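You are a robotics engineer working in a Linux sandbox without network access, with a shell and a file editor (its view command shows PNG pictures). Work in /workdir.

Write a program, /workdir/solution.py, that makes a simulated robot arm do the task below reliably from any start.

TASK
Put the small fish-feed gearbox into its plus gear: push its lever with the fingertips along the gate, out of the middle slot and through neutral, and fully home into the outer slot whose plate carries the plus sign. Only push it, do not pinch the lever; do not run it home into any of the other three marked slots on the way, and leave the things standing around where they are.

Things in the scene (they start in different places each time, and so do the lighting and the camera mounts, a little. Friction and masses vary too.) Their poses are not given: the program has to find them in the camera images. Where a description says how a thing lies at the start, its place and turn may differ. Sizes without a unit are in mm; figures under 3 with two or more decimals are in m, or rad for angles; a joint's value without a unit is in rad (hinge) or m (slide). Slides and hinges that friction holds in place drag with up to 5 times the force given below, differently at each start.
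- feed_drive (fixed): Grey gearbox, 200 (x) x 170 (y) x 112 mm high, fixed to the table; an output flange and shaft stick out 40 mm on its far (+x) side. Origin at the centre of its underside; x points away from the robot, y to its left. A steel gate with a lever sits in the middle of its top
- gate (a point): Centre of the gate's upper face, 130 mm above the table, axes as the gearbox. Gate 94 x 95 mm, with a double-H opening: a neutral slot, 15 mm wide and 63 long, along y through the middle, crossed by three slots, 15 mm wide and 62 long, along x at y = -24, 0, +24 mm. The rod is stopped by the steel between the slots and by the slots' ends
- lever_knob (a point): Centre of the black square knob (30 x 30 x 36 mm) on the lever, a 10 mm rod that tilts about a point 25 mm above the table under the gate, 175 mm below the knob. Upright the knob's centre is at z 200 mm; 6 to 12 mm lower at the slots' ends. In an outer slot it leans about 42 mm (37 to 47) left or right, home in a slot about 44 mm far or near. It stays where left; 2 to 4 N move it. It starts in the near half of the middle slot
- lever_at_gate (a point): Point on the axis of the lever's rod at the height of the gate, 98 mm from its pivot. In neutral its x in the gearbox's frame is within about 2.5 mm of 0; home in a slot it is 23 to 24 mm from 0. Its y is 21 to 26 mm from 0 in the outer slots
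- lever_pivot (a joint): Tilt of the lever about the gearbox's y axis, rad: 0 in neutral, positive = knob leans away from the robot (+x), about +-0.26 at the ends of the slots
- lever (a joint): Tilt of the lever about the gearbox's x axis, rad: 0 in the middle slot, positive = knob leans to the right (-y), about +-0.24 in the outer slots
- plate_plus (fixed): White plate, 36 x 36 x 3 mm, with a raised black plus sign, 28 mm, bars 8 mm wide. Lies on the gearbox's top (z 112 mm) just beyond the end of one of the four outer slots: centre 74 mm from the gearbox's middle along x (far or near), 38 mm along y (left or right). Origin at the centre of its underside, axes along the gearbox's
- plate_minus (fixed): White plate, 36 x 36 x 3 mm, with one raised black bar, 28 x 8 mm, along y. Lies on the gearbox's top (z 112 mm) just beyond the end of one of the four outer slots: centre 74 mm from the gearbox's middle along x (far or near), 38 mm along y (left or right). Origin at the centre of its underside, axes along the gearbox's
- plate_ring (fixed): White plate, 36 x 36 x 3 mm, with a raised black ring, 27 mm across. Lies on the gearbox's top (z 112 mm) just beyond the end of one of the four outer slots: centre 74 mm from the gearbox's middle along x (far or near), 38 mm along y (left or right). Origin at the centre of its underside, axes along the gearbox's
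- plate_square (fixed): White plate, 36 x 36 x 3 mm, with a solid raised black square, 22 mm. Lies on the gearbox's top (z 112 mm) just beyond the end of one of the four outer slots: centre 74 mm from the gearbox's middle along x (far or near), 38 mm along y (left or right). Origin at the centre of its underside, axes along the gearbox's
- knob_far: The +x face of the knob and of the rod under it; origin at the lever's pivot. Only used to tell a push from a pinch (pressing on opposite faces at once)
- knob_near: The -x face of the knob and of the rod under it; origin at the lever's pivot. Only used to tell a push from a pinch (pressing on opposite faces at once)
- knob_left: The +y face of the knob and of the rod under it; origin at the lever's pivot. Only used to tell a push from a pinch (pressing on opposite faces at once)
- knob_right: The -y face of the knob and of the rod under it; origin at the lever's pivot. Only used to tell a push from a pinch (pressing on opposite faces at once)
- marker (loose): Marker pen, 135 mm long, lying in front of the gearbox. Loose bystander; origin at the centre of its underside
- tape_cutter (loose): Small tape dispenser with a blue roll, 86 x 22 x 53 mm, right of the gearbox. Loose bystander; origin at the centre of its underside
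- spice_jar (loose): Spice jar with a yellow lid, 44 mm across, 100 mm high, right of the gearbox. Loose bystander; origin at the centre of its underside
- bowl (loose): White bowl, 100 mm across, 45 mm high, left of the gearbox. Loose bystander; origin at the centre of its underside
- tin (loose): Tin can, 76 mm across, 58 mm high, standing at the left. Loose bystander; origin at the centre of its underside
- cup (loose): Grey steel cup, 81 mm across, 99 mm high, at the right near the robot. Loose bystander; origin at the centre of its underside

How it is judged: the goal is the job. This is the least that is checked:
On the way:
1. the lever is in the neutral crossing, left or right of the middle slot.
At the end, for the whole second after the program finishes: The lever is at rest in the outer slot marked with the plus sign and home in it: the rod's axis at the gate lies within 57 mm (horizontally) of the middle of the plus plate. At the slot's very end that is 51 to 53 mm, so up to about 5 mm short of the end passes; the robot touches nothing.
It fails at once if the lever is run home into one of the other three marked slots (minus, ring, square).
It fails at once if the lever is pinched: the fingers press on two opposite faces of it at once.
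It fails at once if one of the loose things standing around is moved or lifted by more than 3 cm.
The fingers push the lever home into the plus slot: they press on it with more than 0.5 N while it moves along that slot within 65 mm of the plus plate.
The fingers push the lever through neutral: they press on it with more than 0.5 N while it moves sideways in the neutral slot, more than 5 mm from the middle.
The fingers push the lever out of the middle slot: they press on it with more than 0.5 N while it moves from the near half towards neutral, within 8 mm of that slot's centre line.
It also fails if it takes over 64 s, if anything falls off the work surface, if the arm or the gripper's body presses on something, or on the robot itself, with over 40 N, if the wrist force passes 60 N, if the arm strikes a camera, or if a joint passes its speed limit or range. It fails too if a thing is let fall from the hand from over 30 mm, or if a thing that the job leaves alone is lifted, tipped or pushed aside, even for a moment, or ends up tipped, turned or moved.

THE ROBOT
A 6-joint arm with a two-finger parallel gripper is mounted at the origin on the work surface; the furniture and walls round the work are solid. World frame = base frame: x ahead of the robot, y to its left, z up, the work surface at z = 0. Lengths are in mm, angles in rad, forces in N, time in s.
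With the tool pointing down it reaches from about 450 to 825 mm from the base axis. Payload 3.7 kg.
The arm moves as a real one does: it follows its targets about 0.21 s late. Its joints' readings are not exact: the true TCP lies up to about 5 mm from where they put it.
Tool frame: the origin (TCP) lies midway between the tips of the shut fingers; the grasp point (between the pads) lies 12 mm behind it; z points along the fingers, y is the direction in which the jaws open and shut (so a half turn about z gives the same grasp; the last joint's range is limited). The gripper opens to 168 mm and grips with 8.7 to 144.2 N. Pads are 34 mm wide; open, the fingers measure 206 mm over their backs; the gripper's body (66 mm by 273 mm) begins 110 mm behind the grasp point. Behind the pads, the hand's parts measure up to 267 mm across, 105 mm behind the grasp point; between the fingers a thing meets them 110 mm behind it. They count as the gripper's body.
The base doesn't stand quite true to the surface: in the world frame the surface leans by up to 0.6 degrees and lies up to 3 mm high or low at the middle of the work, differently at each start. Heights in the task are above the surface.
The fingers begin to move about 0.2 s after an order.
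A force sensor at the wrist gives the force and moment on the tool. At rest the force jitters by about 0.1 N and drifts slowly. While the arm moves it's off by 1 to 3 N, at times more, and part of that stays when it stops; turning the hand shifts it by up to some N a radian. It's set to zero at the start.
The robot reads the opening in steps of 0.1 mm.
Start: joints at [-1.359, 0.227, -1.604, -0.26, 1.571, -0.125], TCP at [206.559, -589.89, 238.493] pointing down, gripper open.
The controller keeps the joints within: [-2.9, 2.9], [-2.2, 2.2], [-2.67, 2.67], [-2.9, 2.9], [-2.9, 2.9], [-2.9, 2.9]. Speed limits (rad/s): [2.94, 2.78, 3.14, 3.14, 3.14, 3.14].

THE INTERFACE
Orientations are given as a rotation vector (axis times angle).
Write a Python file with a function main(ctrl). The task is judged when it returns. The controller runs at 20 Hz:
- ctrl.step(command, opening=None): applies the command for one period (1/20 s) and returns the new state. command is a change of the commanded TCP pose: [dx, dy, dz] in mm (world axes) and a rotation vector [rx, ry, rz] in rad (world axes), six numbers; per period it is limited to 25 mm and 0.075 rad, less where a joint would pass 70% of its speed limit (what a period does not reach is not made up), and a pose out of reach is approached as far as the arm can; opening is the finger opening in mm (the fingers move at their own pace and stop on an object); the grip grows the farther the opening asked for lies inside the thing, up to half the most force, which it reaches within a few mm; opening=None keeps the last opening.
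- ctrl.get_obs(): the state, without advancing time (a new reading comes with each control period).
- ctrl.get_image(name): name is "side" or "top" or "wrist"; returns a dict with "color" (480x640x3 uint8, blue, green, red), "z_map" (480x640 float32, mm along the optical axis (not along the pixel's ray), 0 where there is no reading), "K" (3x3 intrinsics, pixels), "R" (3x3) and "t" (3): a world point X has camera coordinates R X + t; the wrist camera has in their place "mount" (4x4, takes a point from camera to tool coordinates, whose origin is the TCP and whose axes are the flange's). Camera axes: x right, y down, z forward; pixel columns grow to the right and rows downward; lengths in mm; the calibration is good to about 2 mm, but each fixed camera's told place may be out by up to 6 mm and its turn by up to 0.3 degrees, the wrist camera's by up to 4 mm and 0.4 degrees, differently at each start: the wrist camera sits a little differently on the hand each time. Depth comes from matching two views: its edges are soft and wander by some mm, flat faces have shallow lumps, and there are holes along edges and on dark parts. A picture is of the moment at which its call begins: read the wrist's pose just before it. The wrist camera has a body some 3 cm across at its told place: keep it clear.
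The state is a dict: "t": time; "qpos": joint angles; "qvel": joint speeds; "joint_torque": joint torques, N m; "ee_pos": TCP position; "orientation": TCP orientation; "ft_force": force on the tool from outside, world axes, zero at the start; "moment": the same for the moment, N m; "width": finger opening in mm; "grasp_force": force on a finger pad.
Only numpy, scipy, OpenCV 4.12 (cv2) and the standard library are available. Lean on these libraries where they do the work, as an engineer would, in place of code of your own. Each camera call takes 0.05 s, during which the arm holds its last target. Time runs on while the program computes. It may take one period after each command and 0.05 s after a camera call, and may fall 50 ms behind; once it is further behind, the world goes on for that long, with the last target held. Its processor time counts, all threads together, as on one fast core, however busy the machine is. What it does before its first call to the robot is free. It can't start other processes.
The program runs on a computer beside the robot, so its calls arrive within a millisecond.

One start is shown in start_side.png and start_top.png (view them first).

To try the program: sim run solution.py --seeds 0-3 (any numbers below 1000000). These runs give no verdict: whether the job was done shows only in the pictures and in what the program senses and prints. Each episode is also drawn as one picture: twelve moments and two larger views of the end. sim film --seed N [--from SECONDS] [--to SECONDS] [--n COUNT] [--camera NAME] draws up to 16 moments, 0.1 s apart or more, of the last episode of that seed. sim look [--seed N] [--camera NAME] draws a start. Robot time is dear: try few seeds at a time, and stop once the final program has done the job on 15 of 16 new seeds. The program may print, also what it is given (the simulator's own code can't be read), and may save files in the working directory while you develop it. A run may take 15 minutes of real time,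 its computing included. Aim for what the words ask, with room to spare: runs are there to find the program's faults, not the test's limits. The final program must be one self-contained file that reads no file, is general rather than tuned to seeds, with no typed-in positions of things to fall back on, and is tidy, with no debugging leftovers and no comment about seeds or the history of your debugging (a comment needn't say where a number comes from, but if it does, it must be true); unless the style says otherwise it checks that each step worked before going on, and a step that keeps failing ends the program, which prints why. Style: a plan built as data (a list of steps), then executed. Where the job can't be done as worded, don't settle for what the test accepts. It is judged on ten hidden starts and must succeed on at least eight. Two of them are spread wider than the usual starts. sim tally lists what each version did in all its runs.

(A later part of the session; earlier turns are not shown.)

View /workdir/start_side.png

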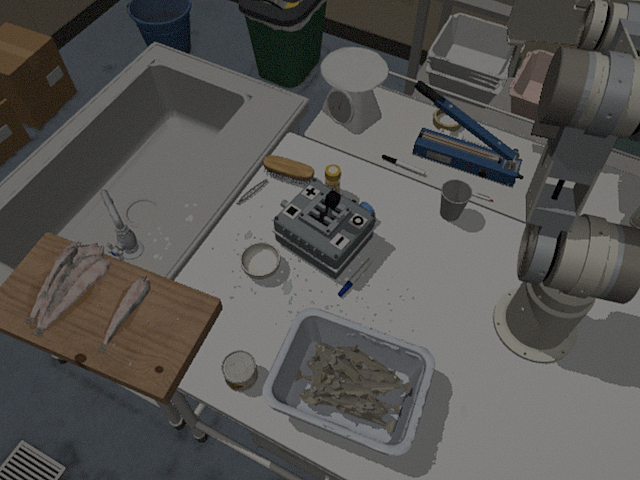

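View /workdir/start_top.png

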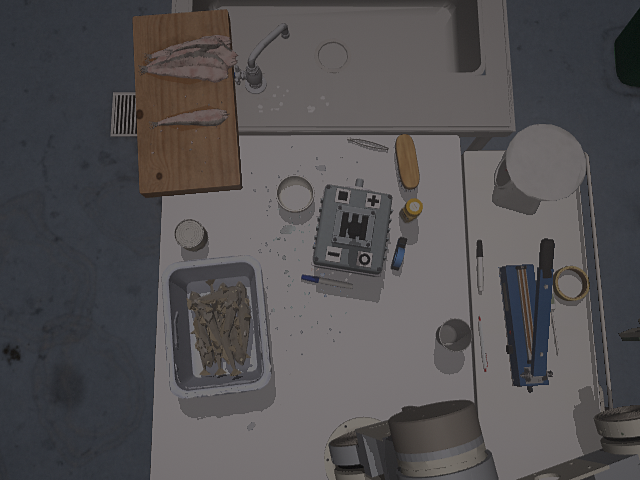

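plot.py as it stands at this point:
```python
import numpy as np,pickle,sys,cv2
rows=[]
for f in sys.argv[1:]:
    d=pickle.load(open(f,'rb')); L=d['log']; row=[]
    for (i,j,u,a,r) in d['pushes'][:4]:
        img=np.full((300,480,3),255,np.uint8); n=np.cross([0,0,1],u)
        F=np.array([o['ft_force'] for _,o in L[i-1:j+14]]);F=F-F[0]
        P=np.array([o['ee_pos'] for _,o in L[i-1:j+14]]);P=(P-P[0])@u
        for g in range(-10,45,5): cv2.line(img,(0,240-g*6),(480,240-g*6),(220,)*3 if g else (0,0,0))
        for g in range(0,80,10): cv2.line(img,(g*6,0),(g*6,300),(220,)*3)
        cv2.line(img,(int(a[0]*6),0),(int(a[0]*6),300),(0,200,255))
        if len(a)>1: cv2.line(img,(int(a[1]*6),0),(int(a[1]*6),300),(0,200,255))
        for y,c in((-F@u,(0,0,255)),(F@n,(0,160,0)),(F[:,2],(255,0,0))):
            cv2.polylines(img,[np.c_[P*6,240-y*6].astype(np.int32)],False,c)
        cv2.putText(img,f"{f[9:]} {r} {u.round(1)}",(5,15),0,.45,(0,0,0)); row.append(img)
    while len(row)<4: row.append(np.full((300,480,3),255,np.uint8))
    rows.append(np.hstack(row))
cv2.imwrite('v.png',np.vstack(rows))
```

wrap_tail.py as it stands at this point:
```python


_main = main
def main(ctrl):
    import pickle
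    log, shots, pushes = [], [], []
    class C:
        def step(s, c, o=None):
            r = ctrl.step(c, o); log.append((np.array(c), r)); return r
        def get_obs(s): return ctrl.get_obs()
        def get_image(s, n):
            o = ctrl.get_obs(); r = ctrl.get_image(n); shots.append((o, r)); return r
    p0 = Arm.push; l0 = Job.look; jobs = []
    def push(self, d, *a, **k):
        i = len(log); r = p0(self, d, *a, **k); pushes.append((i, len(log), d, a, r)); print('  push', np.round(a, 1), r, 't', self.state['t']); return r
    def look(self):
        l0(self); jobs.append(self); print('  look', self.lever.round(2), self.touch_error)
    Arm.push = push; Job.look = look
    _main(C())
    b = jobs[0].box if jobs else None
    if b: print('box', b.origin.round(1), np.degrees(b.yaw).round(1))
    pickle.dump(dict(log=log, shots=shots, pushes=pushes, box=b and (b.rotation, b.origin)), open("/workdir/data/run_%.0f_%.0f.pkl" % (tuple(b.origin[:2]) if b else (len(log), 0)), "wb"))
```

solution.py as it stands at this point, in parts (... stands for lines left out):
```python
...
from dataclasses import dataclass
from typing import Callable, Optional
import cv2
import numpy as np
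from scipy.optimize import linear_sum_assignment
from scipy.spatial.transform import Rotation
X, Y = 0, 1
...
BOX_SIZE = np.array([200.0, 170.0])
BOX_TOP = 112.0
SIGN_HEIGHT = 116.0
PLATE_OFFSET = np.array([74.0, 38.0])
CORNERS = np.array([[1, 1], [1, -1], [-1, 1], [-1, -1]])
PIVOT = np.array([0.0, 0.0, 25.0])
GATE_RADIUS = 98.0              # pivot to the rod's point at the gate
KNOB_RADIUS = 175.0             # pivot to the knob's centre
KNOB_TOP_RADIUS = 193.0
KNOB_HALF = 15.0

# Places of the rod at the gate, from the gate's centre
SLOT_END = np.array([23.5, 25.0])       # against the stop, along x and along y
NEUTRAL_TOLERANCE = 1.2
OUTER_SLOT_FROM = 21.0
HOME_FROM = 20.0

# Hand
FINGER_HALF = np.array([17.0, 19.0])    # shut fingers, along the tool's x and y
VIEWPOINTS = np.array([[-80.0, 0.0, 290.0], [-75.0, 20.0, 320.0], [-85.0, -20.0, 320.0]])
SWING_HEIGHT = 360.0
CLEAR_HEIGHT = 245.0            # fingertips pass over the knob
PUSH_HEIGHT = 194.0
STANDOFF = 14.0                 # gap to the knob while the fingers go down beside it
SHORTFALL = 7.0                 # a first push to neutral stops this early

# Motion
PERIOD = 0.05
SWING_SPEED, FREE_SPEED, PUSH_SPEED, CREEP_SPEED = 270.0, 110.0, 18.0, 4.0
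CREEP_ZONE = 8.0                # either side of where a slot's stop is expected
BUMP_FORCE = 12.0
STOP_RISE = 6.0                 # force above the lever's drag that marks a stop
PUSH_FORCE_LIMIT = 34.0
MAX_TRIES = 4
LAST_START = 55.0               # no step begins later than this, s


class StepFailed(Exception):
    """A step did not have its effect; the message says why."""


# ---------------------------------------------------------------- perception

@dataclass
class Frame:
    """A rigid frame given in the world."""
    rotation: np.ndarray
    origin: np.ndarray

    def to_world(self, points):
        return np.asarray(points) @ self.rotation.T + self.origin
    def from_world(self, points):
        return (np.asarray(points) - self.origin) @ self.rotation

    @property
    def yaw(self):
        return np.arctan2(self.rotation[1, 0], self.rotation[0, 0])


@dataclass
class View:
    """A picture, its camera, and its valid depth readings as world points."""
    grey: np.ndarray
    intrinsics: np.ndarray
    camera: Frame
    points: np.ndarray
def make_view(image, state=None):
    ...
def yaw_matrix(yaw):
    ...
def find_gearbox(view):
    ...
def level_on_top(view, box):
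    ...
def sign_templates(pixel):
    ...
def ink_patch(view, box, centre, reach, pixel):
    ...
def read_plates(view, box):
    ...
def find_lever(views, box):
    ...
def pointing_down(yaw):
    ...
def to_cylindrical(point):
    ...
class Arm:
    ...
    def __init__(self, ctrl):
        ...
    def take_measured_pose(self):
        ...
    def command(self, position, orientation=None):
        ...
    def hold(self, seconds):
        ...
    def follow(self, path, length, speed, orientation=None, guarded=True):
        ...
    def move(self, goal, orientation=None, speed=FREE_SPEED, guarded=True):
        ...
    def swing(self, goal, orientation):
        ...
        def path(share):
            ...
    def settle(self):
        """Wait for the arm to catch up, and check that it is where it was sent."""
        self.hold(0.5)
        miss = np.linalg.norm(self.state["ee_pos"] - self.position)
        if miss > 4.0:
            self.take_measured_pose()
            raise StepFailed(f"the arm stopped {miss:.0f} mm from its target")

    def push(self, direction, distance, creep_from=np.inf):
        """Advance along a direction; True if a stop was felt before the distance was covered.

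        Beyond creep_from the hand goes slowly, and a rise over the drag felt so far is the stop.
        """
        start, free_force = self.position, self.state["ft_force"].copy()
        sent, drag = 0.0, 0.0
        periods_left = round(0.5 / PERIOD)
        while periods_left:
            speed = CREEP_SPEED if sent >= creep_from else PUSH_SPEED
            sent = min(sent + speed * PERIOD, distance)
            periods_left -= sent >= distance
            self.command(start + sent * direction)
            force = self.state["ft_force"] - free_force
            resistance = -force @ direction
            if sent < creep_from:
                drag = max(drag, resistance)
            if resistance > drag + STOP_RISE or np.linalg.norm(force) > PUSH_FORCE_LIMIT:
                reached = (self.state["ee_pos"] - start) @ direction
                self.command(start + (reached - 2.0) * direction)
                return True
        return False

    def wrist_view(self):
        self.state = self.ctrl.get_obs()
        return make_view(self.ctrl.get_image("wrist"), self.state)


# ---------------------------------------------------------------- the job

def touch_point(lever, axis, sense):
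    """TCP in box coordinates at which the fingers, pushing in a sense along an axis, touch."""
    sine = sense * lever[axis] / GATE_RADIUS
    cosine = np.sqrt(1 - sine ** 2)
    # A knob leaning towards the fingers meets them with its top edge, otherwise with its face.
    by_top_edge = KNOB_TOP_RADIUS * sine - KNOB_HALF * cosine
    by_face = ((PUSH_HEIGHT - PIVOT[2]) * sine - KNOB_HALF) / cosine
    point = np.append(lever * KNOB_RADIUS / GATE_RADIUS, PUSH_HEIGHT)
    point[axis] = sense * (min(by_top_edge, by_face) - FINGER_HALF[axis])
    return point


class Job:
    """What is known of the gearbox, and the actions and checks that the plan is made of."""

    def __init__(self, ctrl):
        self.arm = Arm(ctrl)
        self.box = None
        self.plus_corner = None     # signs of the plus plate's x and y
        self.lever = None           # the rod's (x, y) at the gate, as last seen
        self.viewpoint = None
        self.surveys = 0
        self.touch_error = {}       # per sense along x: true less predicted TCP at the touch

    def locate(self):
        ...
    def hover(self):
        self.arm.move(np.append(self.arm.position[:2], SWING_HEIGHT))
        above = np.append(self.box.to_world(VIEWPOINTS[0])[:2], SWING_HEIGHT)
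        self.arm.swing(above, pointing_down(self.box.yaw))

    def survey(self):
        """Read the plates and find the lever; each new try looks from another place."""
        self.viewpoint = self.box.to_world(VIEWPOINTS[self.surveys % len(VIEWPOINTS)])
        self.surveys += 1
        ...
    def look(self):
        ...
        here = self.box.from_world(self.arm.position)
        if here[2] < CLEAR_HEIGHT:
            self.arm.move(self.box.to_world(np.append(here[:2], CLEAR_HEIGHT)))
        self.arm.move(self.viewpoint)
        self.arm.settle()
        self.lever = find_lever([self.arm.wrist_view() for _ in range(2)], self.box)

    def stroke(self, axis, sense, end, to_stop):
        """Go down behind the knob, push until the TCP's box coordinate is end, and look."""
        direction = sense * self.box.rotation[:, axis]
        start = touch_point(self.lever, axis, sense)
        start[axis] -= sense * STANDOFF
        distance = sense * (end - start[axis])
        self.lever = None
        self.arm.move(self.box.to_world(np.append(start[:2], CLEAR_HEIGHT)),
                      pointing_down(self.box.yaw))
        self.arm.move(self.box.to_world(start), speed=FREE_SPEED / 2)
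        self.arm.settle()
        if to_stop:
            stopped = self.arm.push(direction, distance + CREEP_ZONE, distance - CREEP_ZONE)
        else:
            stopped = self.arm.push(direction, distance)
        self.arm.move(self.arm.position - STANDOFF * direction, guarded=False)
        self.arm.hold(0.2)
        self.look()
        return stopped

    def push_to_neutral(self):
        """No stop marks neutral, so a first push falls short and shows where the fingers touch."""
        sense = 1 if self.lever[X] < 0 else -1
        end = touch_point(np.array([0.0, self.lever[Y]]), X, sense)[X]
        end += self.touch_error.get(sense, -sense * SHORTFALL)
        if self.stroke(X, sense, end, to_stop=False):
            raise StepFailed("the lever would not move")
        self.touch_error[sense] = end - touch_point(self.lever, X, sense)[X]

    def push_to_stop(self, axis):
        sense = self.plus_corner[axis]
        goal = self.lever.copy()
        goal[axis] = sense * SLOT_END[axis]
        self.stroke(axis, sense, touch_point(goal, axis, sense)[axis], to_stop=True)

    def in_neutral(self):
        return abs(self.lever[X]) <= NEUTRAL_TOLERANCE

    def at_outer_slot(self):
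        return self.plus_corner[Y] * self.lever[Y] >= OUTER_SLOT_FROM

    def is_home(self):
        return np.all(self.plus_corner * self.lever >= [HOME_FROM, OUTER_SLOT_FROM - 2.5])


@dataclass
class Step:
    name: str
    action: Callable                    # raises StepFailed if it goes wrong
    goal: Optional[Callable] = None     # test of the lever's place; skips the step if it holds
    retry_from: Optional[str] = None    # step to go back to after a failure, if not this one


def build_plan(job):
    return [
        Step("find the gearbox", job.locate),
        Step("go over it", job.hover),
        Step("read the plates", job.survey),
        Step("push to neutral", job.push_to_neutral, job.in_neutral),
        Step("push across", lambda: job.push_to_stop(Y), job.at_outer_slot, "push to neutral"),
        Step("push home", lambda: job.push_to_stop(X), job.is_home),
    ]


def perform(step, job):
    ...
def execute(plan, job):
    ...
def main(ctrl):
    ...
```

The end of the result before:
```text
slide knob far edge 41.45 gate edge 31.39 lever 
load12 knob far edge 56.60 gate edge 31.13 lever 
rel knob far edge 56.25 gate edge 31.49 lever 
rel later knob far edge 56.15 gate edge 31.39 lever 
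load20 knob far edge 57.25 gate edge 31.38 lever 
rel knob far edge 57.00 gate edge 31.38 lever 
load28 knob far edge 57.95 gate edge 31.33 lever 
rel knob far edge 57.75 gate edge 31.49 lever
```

```bash
cd /workdir; python3 - <<'E'
s=open('solution.py').read()
def rep(a,b):
    global s
    assert s.count(a)==1,a
    s=s.replace(a,b)
def between(a,b,new):
    global s
    i=s.index(a); j=s.index(b,i); s=s[:i]+new+s[j:]
between("# Places of the rod","class StepFailed",'''# Places of the rod at the gate, from the gate's centre
SLOT_END = np.array([23.0, 24.0])       # against the stop, along x and along y
SEEN_AT_END = np.array([20.3, 21.3])    # least reading there: a leaning knob is seen a little short
NEUTRAL_TOLERANCE = 1.2

# Hand
FINGER_HALF = np.array([17.0, 19.0])    # shut fingers, along the tool's x and y
VIEWPOINTS = np.array([[-80.0, 0.0, 290.0], [-75.0, 20.0, 320.0], [-85.0, -20.0, 320.0]])
SWING_HEIGHT = 360.0
CLEAR_HEIGHT = 245.0            # fingertips pass over the knob
TIP_RADIUS = 169.0              # pivot to the fingertips during a push
STANDOFF = 14.0                 # gap to the knob while the fingers go down beside it

# Motion
PERIOD = 0.05
SWING_SPEED, FREE_SPEED, PUSH_SPEED, CREEP_SPEED = 270.0, 120.0, 18.0, 4.5
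CREEP_BEFORE, CREEP_BEYOND = 7.0, 15.0  # stretch round the place where a stop is expected
TOUCH_FORCE = 1.5
BUMP_FORCE = 12.0
STOP_RISE = 9.0                 # force above the lever's drag that marks a stop
SLOWING_FORCES = (14.0, 30.0)   # a push slows to a creep over this range
PUSH_FORCE_LIMIT = 38.0
MAX_TRIES = 4
LAST_START = 52.0               # no step begins later than this, s


''')
between("    def push(self","    def wrist_view",'''    def push(self, path, direction, distance, creep_from, drags):
        """Advance along path(0..distance); True if a stop was felt on the way.

        The lever's drag is collected in drags. Beyond creep_from the hand goes slowly, and a rise
        over that drag is the stop.
        """
        free_force = self.state["ft_force"].copy()
        sent, speed = 0.0, PUSH_SPEED
        periods_left = round(0.5 / PERIOD)
        while periods_left:
            sent = min(sent + speed * PERIOD, distance)
            if sent == distance:
                periods_left -= 1
            self.command(path(sent))
            force = self.state["ft_force"] - free_force
            load, resistance = np.linalg.norm(force), -force @ direction
            creeping = sent >= creep_from
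            if not creeping and resistance > TOUCH_FORCE:
                drags.append(resistance)
            at_stop = creeping and resistance > np.median(drags or [0.0]) + STOP_RISE
            if at_stop or load > PUSH_FORCE_LIMIT:
                self.command(path((self.state["ee_pos"] - path(0.0)) @ direction - 2.0))
                return True
            speed = (CREEP_SPEED if creeping
                     else np.interp(load, SLOWING_FORCES, (PUSH_SPEED, CREEP_SPEED)))
        return False

''')
between("def touch_point","class Job",'''def touch_point(lever, axis, sense):
    """The TCP's box (x, y) at which the fingers, pushing in a sense along an axis, touch."""
    lean = sense * lever[axis] / GATE_RADIUS
    # A knob leaning towards the fingers meets them with its top edge, otherwise with its face.
    radius = KNOB_TOP_RADIUS if lean < 0 else TIP_RADIUS
    point = lever * KNOB_RADIUS / GATE_RADIUS
    point[axis] = sense * (radius * lean - KNOB_HALF * np.sqrt(1 - lean ** 2) - FINGER_HALF[axis])
    return point


def on_arc(xy, heading):
    """Add the height at which the leading fingertip edge rides with the knob and does not rub."""
    edge = xy + heading * FINGER_HALF
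    return np.append(xy, PIVOT[2] + np.sqrt(TIP_RADIUS ** 2 - edge @ edge))


''')
rep('''        self.touch_error = {}       # per sense along x: true less predicted TCP at the touch
''','''        self.touch_error = {1: 0.0, -1: 0.0}    # per sense along x: true less predicted TCP
        self.drags = {X: [], Y: []}             # forces felt while the lever moved
''')
rep('''pointing_down(self.box.yaw))

    def survey''','''pointing_down(self.box.yaw))
        self.arm.settle()
        if self.arm.state["width"] > 3.0:
            raise StepFailed("the fingers did not shut")

    def survey''')
between("    def stroke","@dataclass\nclass Step",'''    def stroke(self, axis, sense, end, to_stop):
        """Go down behind the knob, push until the TCP's box coordinate is end, and look.

        With to_stop, end is only where the stop is expected. True if a stop was felt.
        """
        heading = sense * np.eye(2)[axis]
        direction = sense * self.box.rotation[:, axis]
        start = touch_point(self.lever, axis, sense) - STANDOFF * heading
        distance, creep_from = sense * (end - start[axis]), np.inf
        if to_stop:
            distance, creep_from = distance + CREEP_BEYOND, distance - CREEP_BEFORE

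        def path(advance):
            return self.box.to_world(on_arc(start + advance * heading, heading))

        self.lever = None
        self.arm.move(self.box.to_world(np.append(start, CLEAR_HEIGHT)),
                      pointing_down(self.box.yaw))
        self.arm.move(path(0.0), speed=FREE_SPEED / 2)
        self.arm.settle()
        stopped = self.arm.push(path, direction, distance, creep_from, self.drags[axis])
        self.arm.move(self.arm.position - STANDOFF * direction, guarded=False)
        self.arm.hold(0.2)
        self.look()
        return stopped

    def push_to_neutral(self):
        """No stop marks neutral: where one push leaves the lever corrects the aim of the next."""
        sense = 1 if self.lever[X] < 0 else -1
        end = touch_point(self.lever * [0, 1], X, sense)[X] + self.touch_error[sense]
        if self.stroke(X, sense, end, to_stop=False):
            raise StepFailed("the lever would not move")
        self.touch_error[sense] = end - touch_point(self.lever, X, sense)[X]

    def push_to_stop(self, axis):
        """Push along an axis towards the plus plate until the gate stops the lever."""
        sense = self.plus_corner[axis]
        goal = self.lever.copy()
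        goal[axis] = sense * SLOT_END[axis]
        if not self.stroke(axis, sense, touch_point(goal, axis, sense)[axis], to_stop=True):
            raise StepFailed("the end of the slot was not felt")

    def in_neutral(self):
        return abs(self.lever[X]) <= NEUTRAL_TOLERANCE

    def at_outer_slot(self):
        return self.plus_corner[Y] * self.lever[Y] >= SEEN_AT_END[Y]

    def is_home(self):
        return np.all(self.plus_corner * self.lever >= SEEN_AT_END - [0.0, 1.0])


''')
rep('''        Step("push to neutral", job.push_to_neutral, job.in_neutral),
        Step("push across", lambda: job.push_to_stop(Y), job.at_outer_slot, "push to neutral"),
        Step("push home", lambda: job.push_to_stop(X), job.is_home),''','''        Step("push to neutral", job.push_to_neutral, goal=job.in_neutral),
        Step("push across", lambda: job.push_to_stop(Y), goal=job.at_outer_slot,
             retry_from="push to neutral"),
        Step("push home", lambda: job.push_to_stop(X), goal=job.is_home,
             retry_from="push across"),''')
open('solution.py','w').write(s)
t=open('wrap_tail.py').read()
t=t.replace("def push(self, d, *a, **k):","def push(self, path, d, *a, **k):").replace("p0(self, d, *a, **k);","p0(self, path, d, *a, **k); dr=np.median(a[2] or [0]); a=a[:2] if a[1]<999 else a[:1];").replace("r, 't',","r, 'drag %.1f'%dr, 't',")
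open('wrap_tail.py','w').write(t)
E
mkdir -p old; mv data/run* old; cat solution.py wrap_tail.py > dev.py; sim run dev.py --seeds 2-5; python3 plot.py data/run*
```

View /workdir/v.png

```text
seed 2: ran (39.37 s, 0.12 s of it while the program computed)
  peaks (forces smoothed over 0.04 s; joint_speed as a share of its limit): {'wrist_N': 22.89, 'joint_speed': 0.25}
  printed:
    find the gearbox: done
    go over it: done
    read the plates: done
      push [35.] False drag 5.6 t 9.6667
      look [-3.44 -0.12] {1: 0.0, -1: 0.0}
    push to neutral: not yet, the rod is at [-3.4 -0.1] mm in the gate
      push [27.5] False drag 5.7 t 15.5667
      look [ 0.02 -0.07] {1: np.float64(6.764426270657665), -1: 0.0}
    push to neutral: done
      push [70.7 48.7] True drag 5.6 t 25.5167
      look [ -0.08 -22.25] {1: np.float64(6.724583523066887), -1: 0.0}
    push across: done
      push [69.2 47.2] True drag 5.7 t 35.6667
      look [ 21.58 -22.16] {1: np.float64(6.724583523066887), -1: 0.0}
    push home: done
    In plus gear: the rod is at [ 21.6 -22.2] mm in the gate, the plus plate at [ 74. -38.].
    box [567.2 -36.    2. ] -14.8
seed 3: ran (40.08 s, 0.13 s of it while the program computed)
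  peaks (forces smoothed over 0.04 s; joint_speed as a share of its limit): {'wrist_N': 17.85, 'joint_speed': 0.25}
  printed:
    find the gearbox: done
    go over it: done
    read the plates: done
      push [50.4] False drag 5.4 t 10.3833
      look [-2.31  0.44] {1: 0.0, -1: 0.0}
    push to neutral: not yet, the rod is at [-2.3  0.4] mm in the gate
      push [23.1] False drag 5.3 t 16.0833
      look [0.37 0.53] {1: np.float64(4.5548406510832535), -1: 0.0}
    push to neutral: done
      push [69.9 47.9] True drag 5.5 t 26.1833
      look [ 0.55 22.45] {1: np.float64(3.912127532063778), -1: 0.0}
    push across: done
      push [70.2 48.2] True drag 5.5 t 36.2833
      look [-21.15  22.57] {1: np.float64(3.912127532063778), -1: 0.0}
    push home: done
    In plus gear: the rod is at [-21.2  22.6] mm in the gate, the plus plate at [-74.  38.].
    box [505.8 -42.7   2.4] 2.1
seed 4: ran (39.56 s, 0.11 s of it while the program computed)
  peaks (forces smoothed over 0.04 s; joint_speed as a share of its limit): {'wrist_N': 20.14, 'joint_speed': 0.26}
  printed:
    find the gearbox: done
    go over it: done
    read the plates: done
      push [41.1] False drag 5.6 t 10.4583
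      look [-2.02  0.84] {1: 0.0, -1: 0.0}
    push to neutral: not yet, the rod is at [-2.   0.8] mm in the gate
      push [21.9] False drag 5.6 t 16.1583
      look [0.34 0.89] {1: np.float64(3.9656526257817717), -1: 0.0}
    push to neutral: done
      push [72.6 50.6] True drag 5.8 t 26.6083
      look [  0.16 -22.33] {1: np.float64(3.384509488762543), -1: 0.0}
    push across: done
      push [68.8 46.8] True drag 5.8 t 35.8083
      look [ 21.26 -22.52] {1: np.float64(3.384509488762543), -1: 0.0}
    push home: done
    In plus gear: the rod is at [ 21.3 -22.5] mm in the gate, the plus plate at [ 74. -38.].
    box [585.9  78.8   3.2] -14.8
seed 5: ran (34.0 s, 0.1 s of it while the program computed)
  peaks (forces smoothed over 0.04 s; joint_speed as a share of its limit): {'wrist_N': 17.38, 'joint_speed': 0.27}
  printed:
    find the gearbox: done
    go over it: done
    read the plates: done
      push [35.2] False drag 5.4 t 10.05
      look [-1.07  0.91] {1: 0.0, -1: 0.0}
    push to neutral: done
      push [72.6 50.6] True drag 3.6 t 19.85
      look [ -1.3  -22.84] {1: np.float64(2.102691686487887), -1: 0.0}
    push across: done
      push [66.8 44.8] True drag 5.6 t 30.15
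      look [-21.06 -23.1 ] {1: np.float64(2.102691686487887), -1: 0.0}
    push home: done
    In plus gear: the rod is at [-21.1 -23.1] mm in the gate, the plus plate at [-74. -38.].
    box [505.7  93.4   1.2] -8.2
seed 2 drawn, picture: /workdir/pics/film_11_2.png
seed 3 drawn, picture: /workdir/pics/film_11_3.png
seed 4 drawn, picture: /workdir/pics/film_11_4.png
seed 5 drawn, picture: /workdir/pics/film_11_5.png
4 run
```

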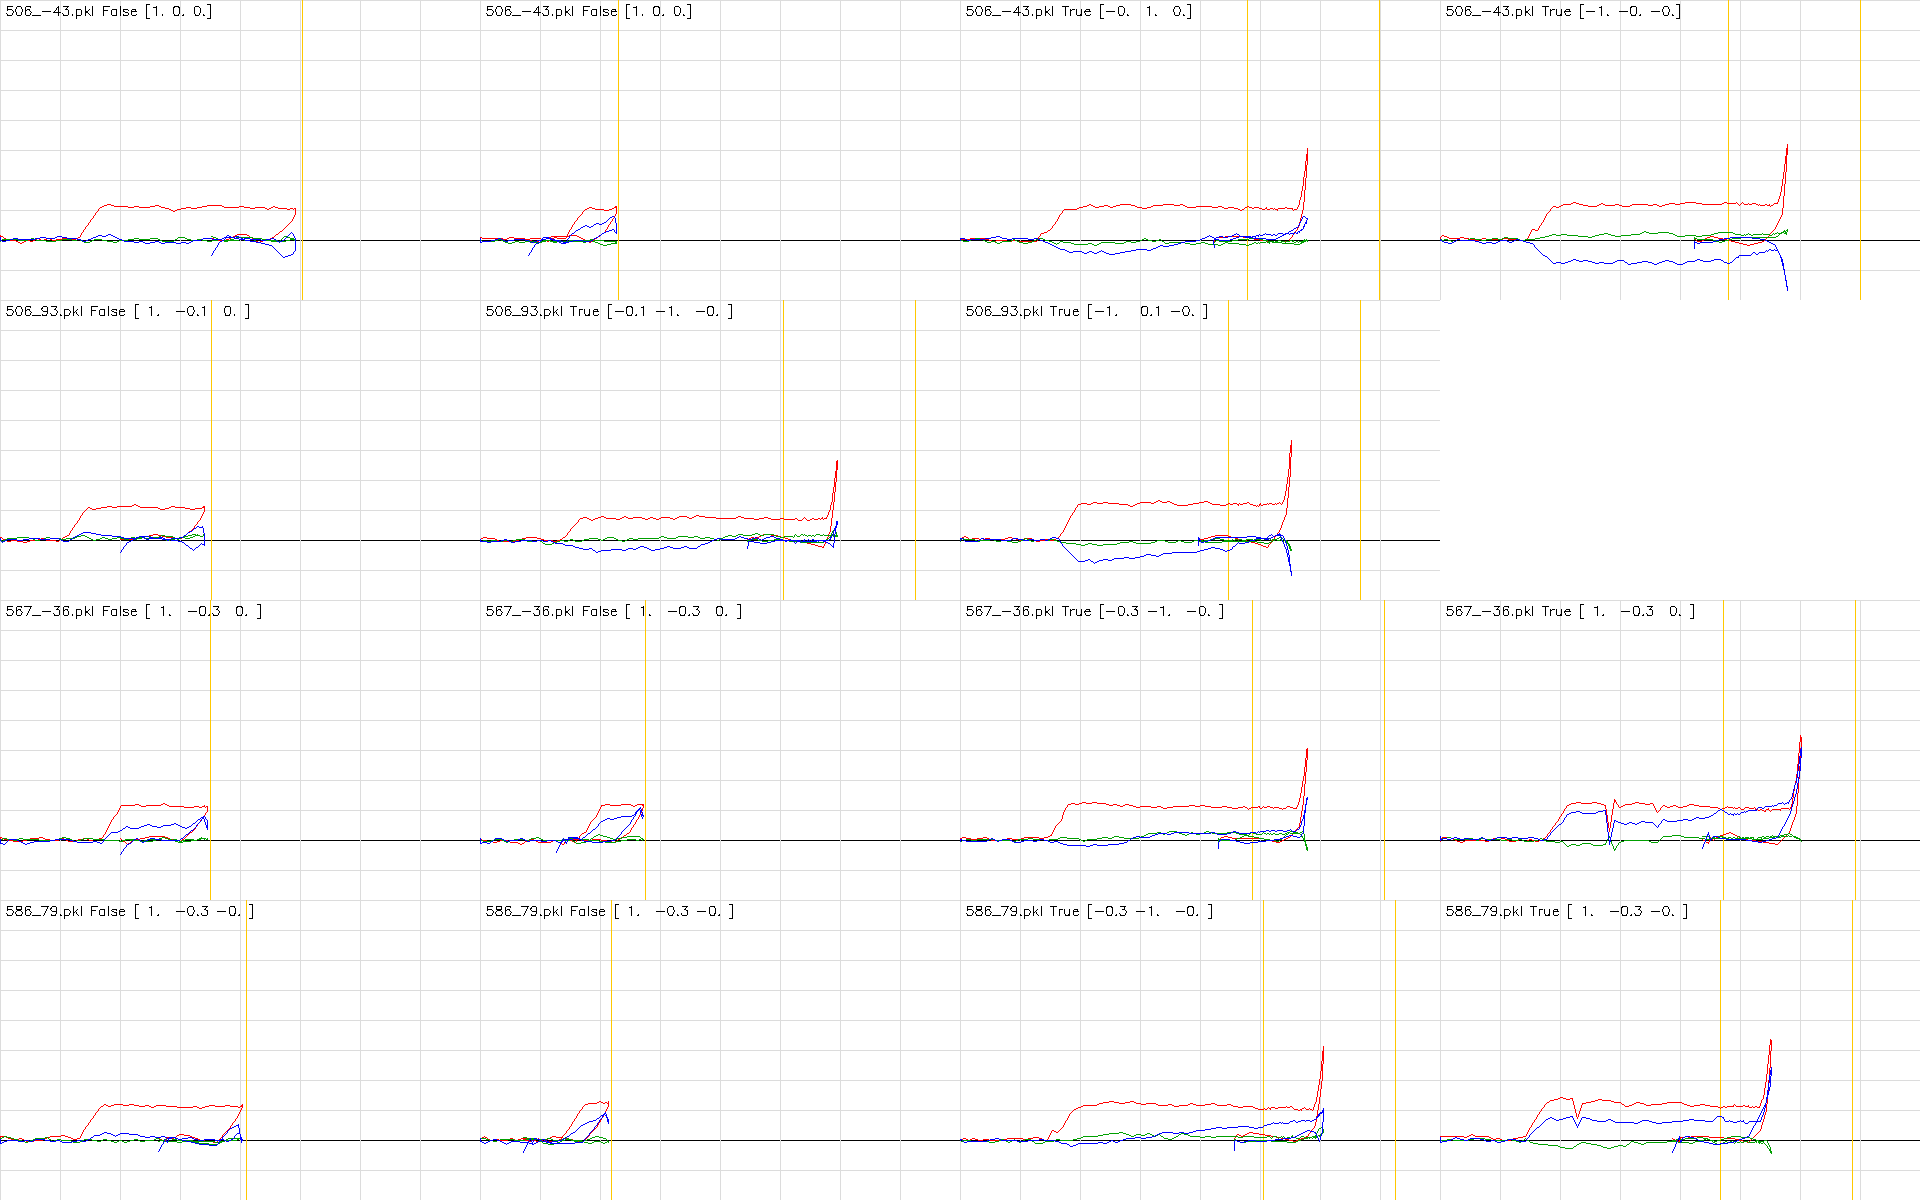

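```bash
cd /workdir; python3 - <<'E'
s=open('solution.py').read()
def rep(a,b):
    global s
    assert s.count(a)==1,a
    s=s.replace(a,b)
rep('''go down beside it
''','''go down beside it
SIDESTEP = 12.0                 # fingers off the knob's middle, so they cannot reach both flanks
''')
rep('''        start = touch_point(self.lever, axis, sense) - STANDOFF * heading
''','''        start = touch_point(self.lever, axis, sense) - STANDOFF * heading
        start[1 - axis] -= SIDESTEP * self.plus_corner[1 - axis]
''')
open('solution.py','w').write(s)
E
mv data/run* old; cat solution.py wrap_tail.py > dev.py; sim run dev.py --seeds 6-9; python3 plot.py data/run*
```

View /workdir/v.png

```text
seed 6: ran (40.33 s, 0.12 s of it while the program computed)
  peaks (forces smoothed over 0.04 s; joint_speed as a share of its limit): {'wrist_N': 21.79, 'joint_speed': 0.25}
  printed:
    find the gearbox: done
    go over it: done
    read the plates: done
      push [52.9] False drag 5.6 t 11.025
      look [-2.7   0.05] {1: 0.0, -1: 0.0}
    push to neutral: not yet, the rod is at [-2.7  0. ] mm in the gate
      push [24.6] False drag 5.6 t 16.775
      look [0.4  0.17] {1: np.float64(5.307797955482705), -1: 0.0}
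    push to neutral: done
      push [71.2 49.2] True drag 4.5 t 26.975
      look [  0.38 -22.65] {1: np.float64(4.614123998725155), -1: 0.0}
    push across: done
      push [68.4 46.4] True drag 5.6 t 36.675
      look [ 21.42 -22.92] {1: np.float64(4.614123998725155), -1: 0.0}
    push home: done
    In plus gear: the rod is at [ 21.4 -22.9] mm in the gate, the plus plate at [ 74. -38.].
    box [589.6  52.8   9.6] -4.9
seed 7: ran (32.79 s, 0.14 s of it while the program computed)
  peaks (forces smoothed over 0.04 s; joint_speed as a share of its limit): {'wrist_N': 16.7, 'joint_speed': 0.26}
  printed:
    find the gearbox: done
    go over it: done
    read the plates: done
      push [41.9] False drag 1.9 t 10.3917
      look [-1.16  1.06] {1: 0.0, -1: 0.0}
    push to neutral: done
      push [69. 47.] True drag 5.0 t 19.4917
      look [-1.14 22.53] {1: np.float64(2.278797264694589), -1: 0.0}
    push across: done
      push [71.3 49.3] True drag 2.0 t 29.1417
      look [22.56 22.8 ] {1: np.float64(2.278797264694589), -1: 0.0}
    push home: done
    In plus gear: the rod is at [22.6 22.8] mm in the gate, the plus plate at [74. 38.].
    box [516.3  72.5   4.1] -9.9
seed 8: ran (39.98 s, 0.17 s of it while the program computed)
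  peaks (forces smoothed over 0.04 s; joint_speed as a share of its limit): {'wrist_N': 19.43, 'joint_speed': 0.26}
  printed:
    find the gearbox: done
    go over it: done
    read the plates: done
      push [48.2] False drag 5.6 t 10.725
      look [-3.01  0.52] {1: 0.0, -1: 0.0}
    push to neutral: not yet, the rod is at [-3.   0.5] mm in the gate
      push [25.8] False drag 5.6 t 16.525
      look [0.27 0.62] {1: np.float64(5.91533485103114), -1: 0.0}
    push to neutral: done
      push [69.8 47.8] True drag 5.0 t 26.425
      look [ 0.34 22.7 ] {1: np.float64(5.447940211858075), -1: 0.0}
    push across: done
      push [69.8 47.8] True drag 5.8 t 36.225
      look [-20.89  22.71] {1: np.float64(5.447940211858075), -1: 0.0}
    push home: done
    In plus gear: the rod is at [-20.9  22.7] mm in the gate, the plus plate at [-74.  38.].
    box [513.8  60.4   5.6] 9.1
seed 9: ran (37.88 s, 0.12 s of it while the program computed)
  peaks (forces smoothed over 0.04 s; joint_speed as a share of its limit): {'wrist_N': 16.29, 'joint_speed': 0.24}
  printed:
    find the gearbox: done
    go over it: done
    read the plates: done
      push [34.4] False drag 4.0 t 9.625
      look [-1.32 -0.05] {1: 0.0, -1: 0.0}
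    push to neutral: not yet, the rod is at [-1.3 -0.1] mm in the gate
      push [19.2] False drag 4.0 t 15.075
      look [ 0.22 -0.02] {1: np.float64(2.592493118269374), -1: 0.0}
    push to neutral: done
      push [70.9 48.9] True drag 4.9 t 25.175
      look [ 0.15 22.75] {1: np.float64(2.213294970499028), -1: 0.0}
    push across: done
      push [68.8 46.8] True drag 4.4 t 34.275
      look [21.86 22.66] {1: np.float64(2.213294970499028), -1: 0.0}
    push home: done
    In plus gear: the rod is at [21.9 22.7] mm in the gate, the plus plate at [74. 38.].
    box [524.5 -29.8   4.4] 8.5
seed 6 drawn, picture: /workdir/pics/film_15_6.png
seed 7 drawn, picture: /workdir/pics/film_15_7.png
seed 8 drawn, picture: /workdir/pics/film_15_8.png
seed 9 drawn, picture: /workdir/pics/film_15_9.png
4 run
```

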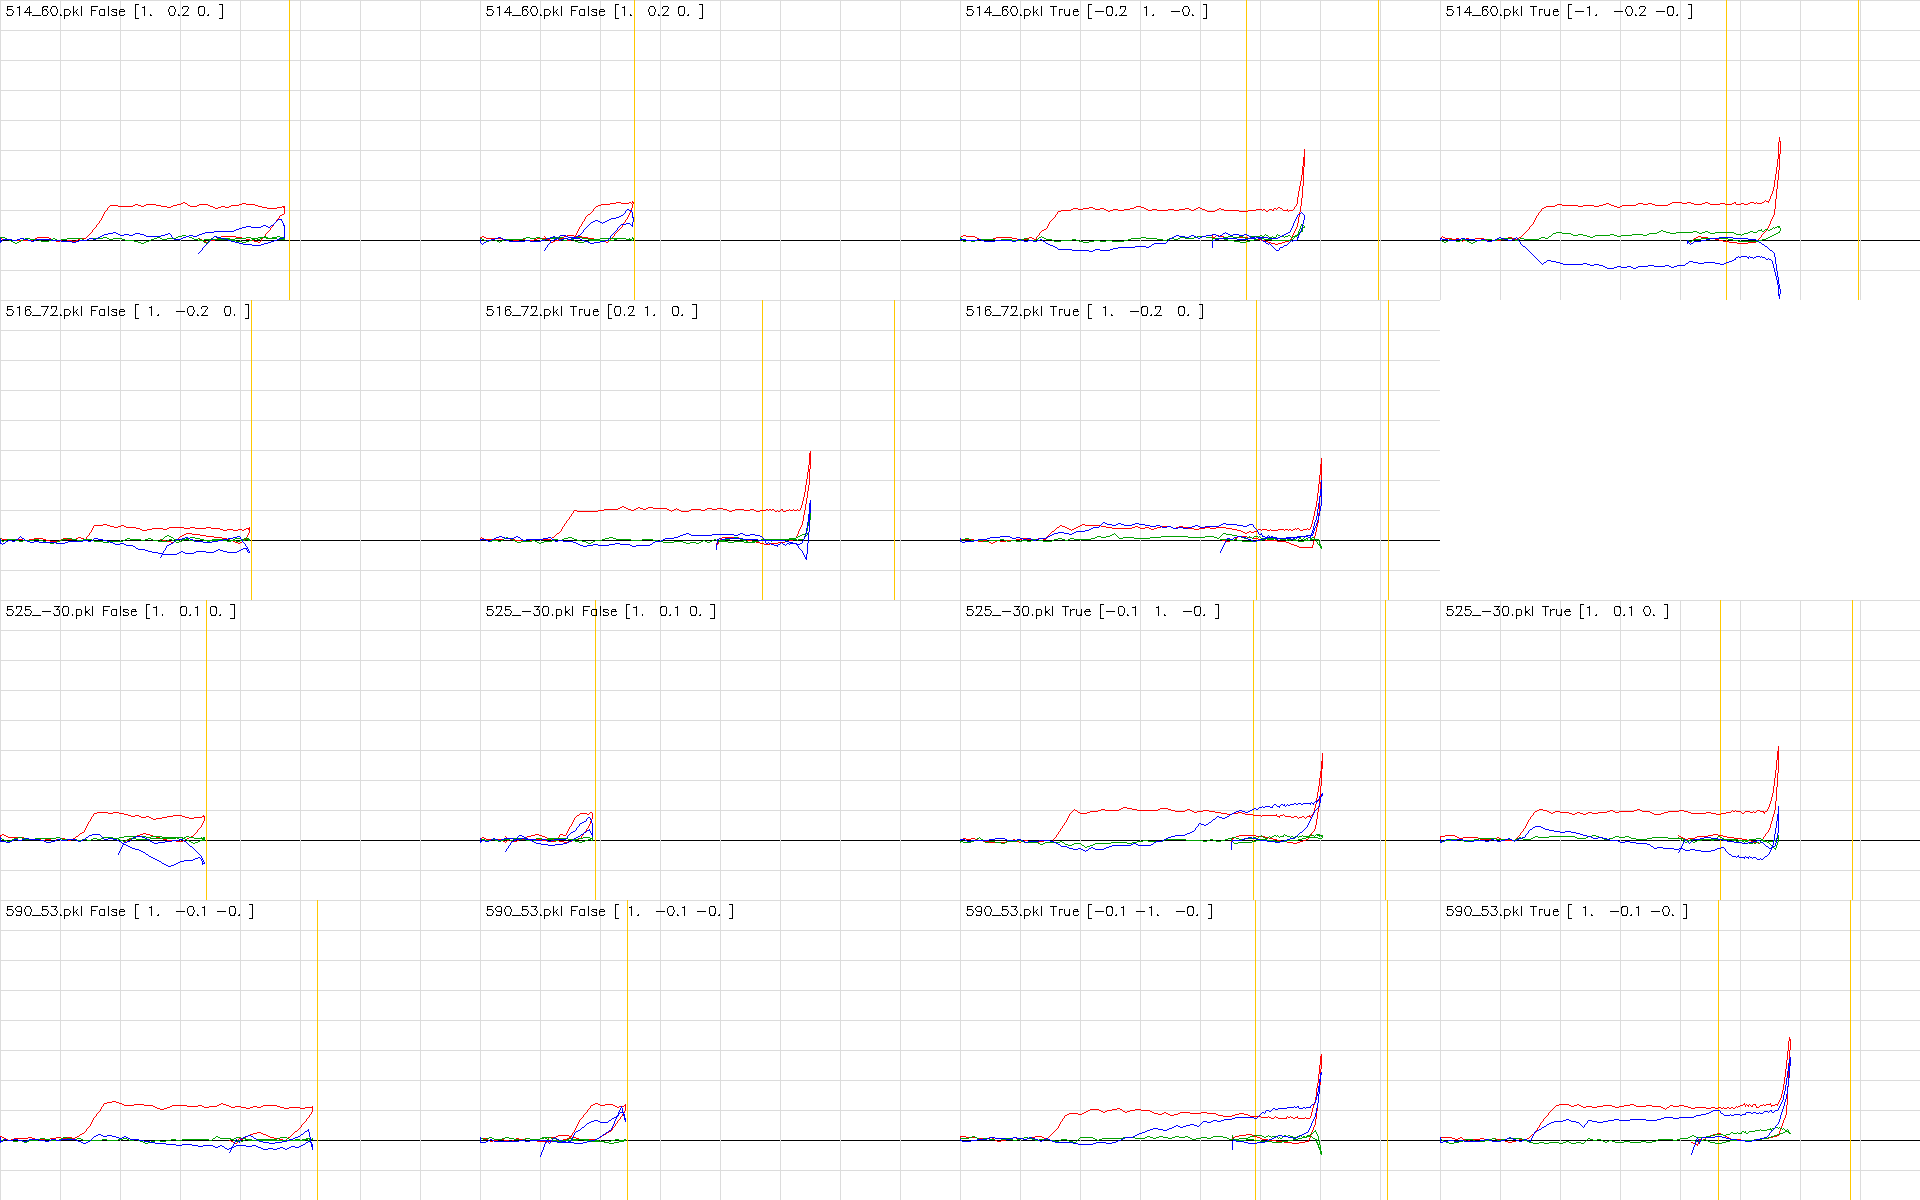

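View /workdir/pics/film_15_8.png

```bash
cd /workdir; cat > marg.py <<'E'
import numpy as np,pickle,glob,cv2,solution as S
np.set_printoptions(precision=2,suppress=True,linewidth=200)
o=S.linear_sum_assignment
def l(s,**k): l.s=s; l.r=o(s,**k); return l.r
S.linear_sum_assignment=l
mm=cv2.minMaxLoc; rec=[]
def m2(a):
    if a.shape==(220,220): rec.append(a)
    return mm(a)
cv2.minMaxLoc=m2
mo=cv2.moments
def mo2(a): r=mo(a); mo2.a.append(r['m00']); return r
cv2.moments=mo2
rng=np.random.default_rng(0)
for f in sorted(glob.glob('data/run*')+glob.glob('old/run*')):
    d=pickle.load(open(f,'rb')); rec.clear(); mo2.a=[]; bt=S.Frame(*d['box'])
    b0=S.find_gearbox(S.make_view(d['shots'][0][1])); A=np.max(rec,0); i,j=np.unravel_index(A.argmax(),A.shape); best=A.max(); A[max(i-25,0):i+25,max(j-25,0):j+25]=0
    ob,im=d['shots'][1]; v=S.make_view(im,ob); b=b0
    for _ in range(2): b,c=S.read_plates(v,S.level_on_top(v,b))
    sc=l.s[l.r]; ps=np.sort(l.s[:,0])[::-1][:2]
    for ob2,im2 in d['shots'][1:]: S.find_lever([S.make_view(im2,ob2)],bt)
    res=[]
    for gain,off,dy in((.4,(0,0),0),(1.6,(0,0),0),(1,(9,-9),.05),(1,(-12,8),-.04)):
        im2=dict(im); im2['color']=np.clip(im['color']*gain+rng.normal(0,3,im['color'].shape),0,255).astype(np.uint8); v2=S.make_view(im2,ob)
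        b2=S.Frame(bt.rotation@S.yaw_matrix(dy),bt.origin+[*off,0])
        try:
            for _ in range(2): b2,c2=S.read_plates(v2,S.level_on_top(v2,b2))
            res.append(round(float(np.linalg.norm(b2.origin-bt.origin)),1) if (c2==c).all() else 'WRONG')
        except S.StepFailed as e: res.append(str(e))
    print(f[-12:],'top %.2f/%.2f'%(best,A.max()),'err',bt.from_world(b0.origin)[:2],'%.1f'%np.degrees(b0.yaw-bt.yaw),'signs',sc.min().round(2),ps,'area %.0f-%.0f'%(min(mo2.a),max(mo2.a)),res)
E
python3 marg.py
```

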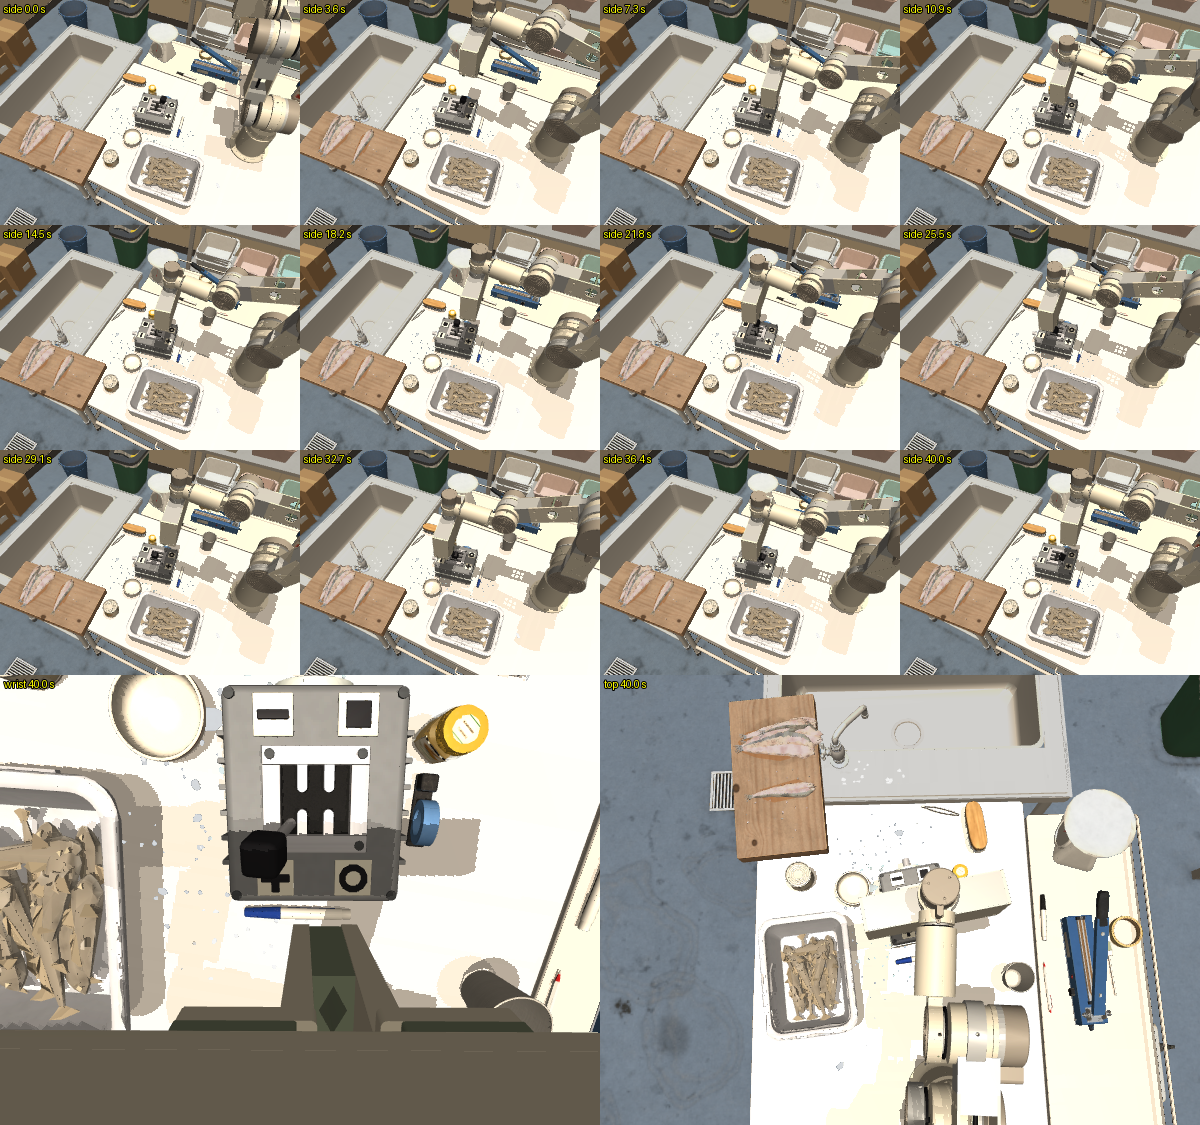

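```text
n_514_60.pkl top 0.87/0.18 err [ 1.13 -0.54] 0.9 signs 0.87 [0.89 0.6 ] area 655-706 [0.0, 0.0, 0.1, 0.1]
n_516_72.pkl top 0.87/0.20 err [ 4.05 -1.84] 2.4 signs 0.87 [0.87 0.6 ] area 676-715 [0.0, 0.0, 0.1, 0.1]
_525_-30.pkl top 0.89/0.17 err [6.1  3.96] 1.5 signs 0.85 [0.85 0.58] area 669-703 [0.0, 0.0, 0.1, 0.1]
n_590_53.pkl top 0.84/0.18 err [ 0.74 -2.83] -0.1 signs 0.88 [0.89 0.61] area 661-707 [0.1, 0.0, 0.2, 0.1]
_506_-43.pkl top 0.87/0.18 err [-1.14 -7.23] 0.4 signs 0.85 [0.88 0.58] area 651-711 [0.0, 0.0, 0.2, 0.1]
n_506_93.pkl top 0.88/0.18 err [-5.87  0.73] -1.8 signs 0.86 [0.88 0.6 ] area 666-717 [0.0, 0.0, 0.1, 0.1]
n_538_45.pkl top 0.87/0.17 err [7.11 1.79] 2.2 signs 0.88 [0.88 0.61] area 632-703 [0.0, 0.0, 0.1, 0.1]
_567_-36.pkl top 0.88/0.17 err [7.31 2.92] -0.2 signs 0.87 [0.9 0.6] area 665-700 [0.0, 0.0, 0.1, 0.1]
_583_125.pkl top 0.89/0.18 err [-1.41  5.07] 0.2 signs 0.84 [0.85 0.58] area 651-730 [0.0, 0.0, 0.1, 0.1]
n_586_79.pkl top 0.90/0.17 err [-6.02 -0.37] -0.2 signs 0.86 [0.86 0.61] area 663-718 [0.0, 0.1, 0.1, 0.1]
```

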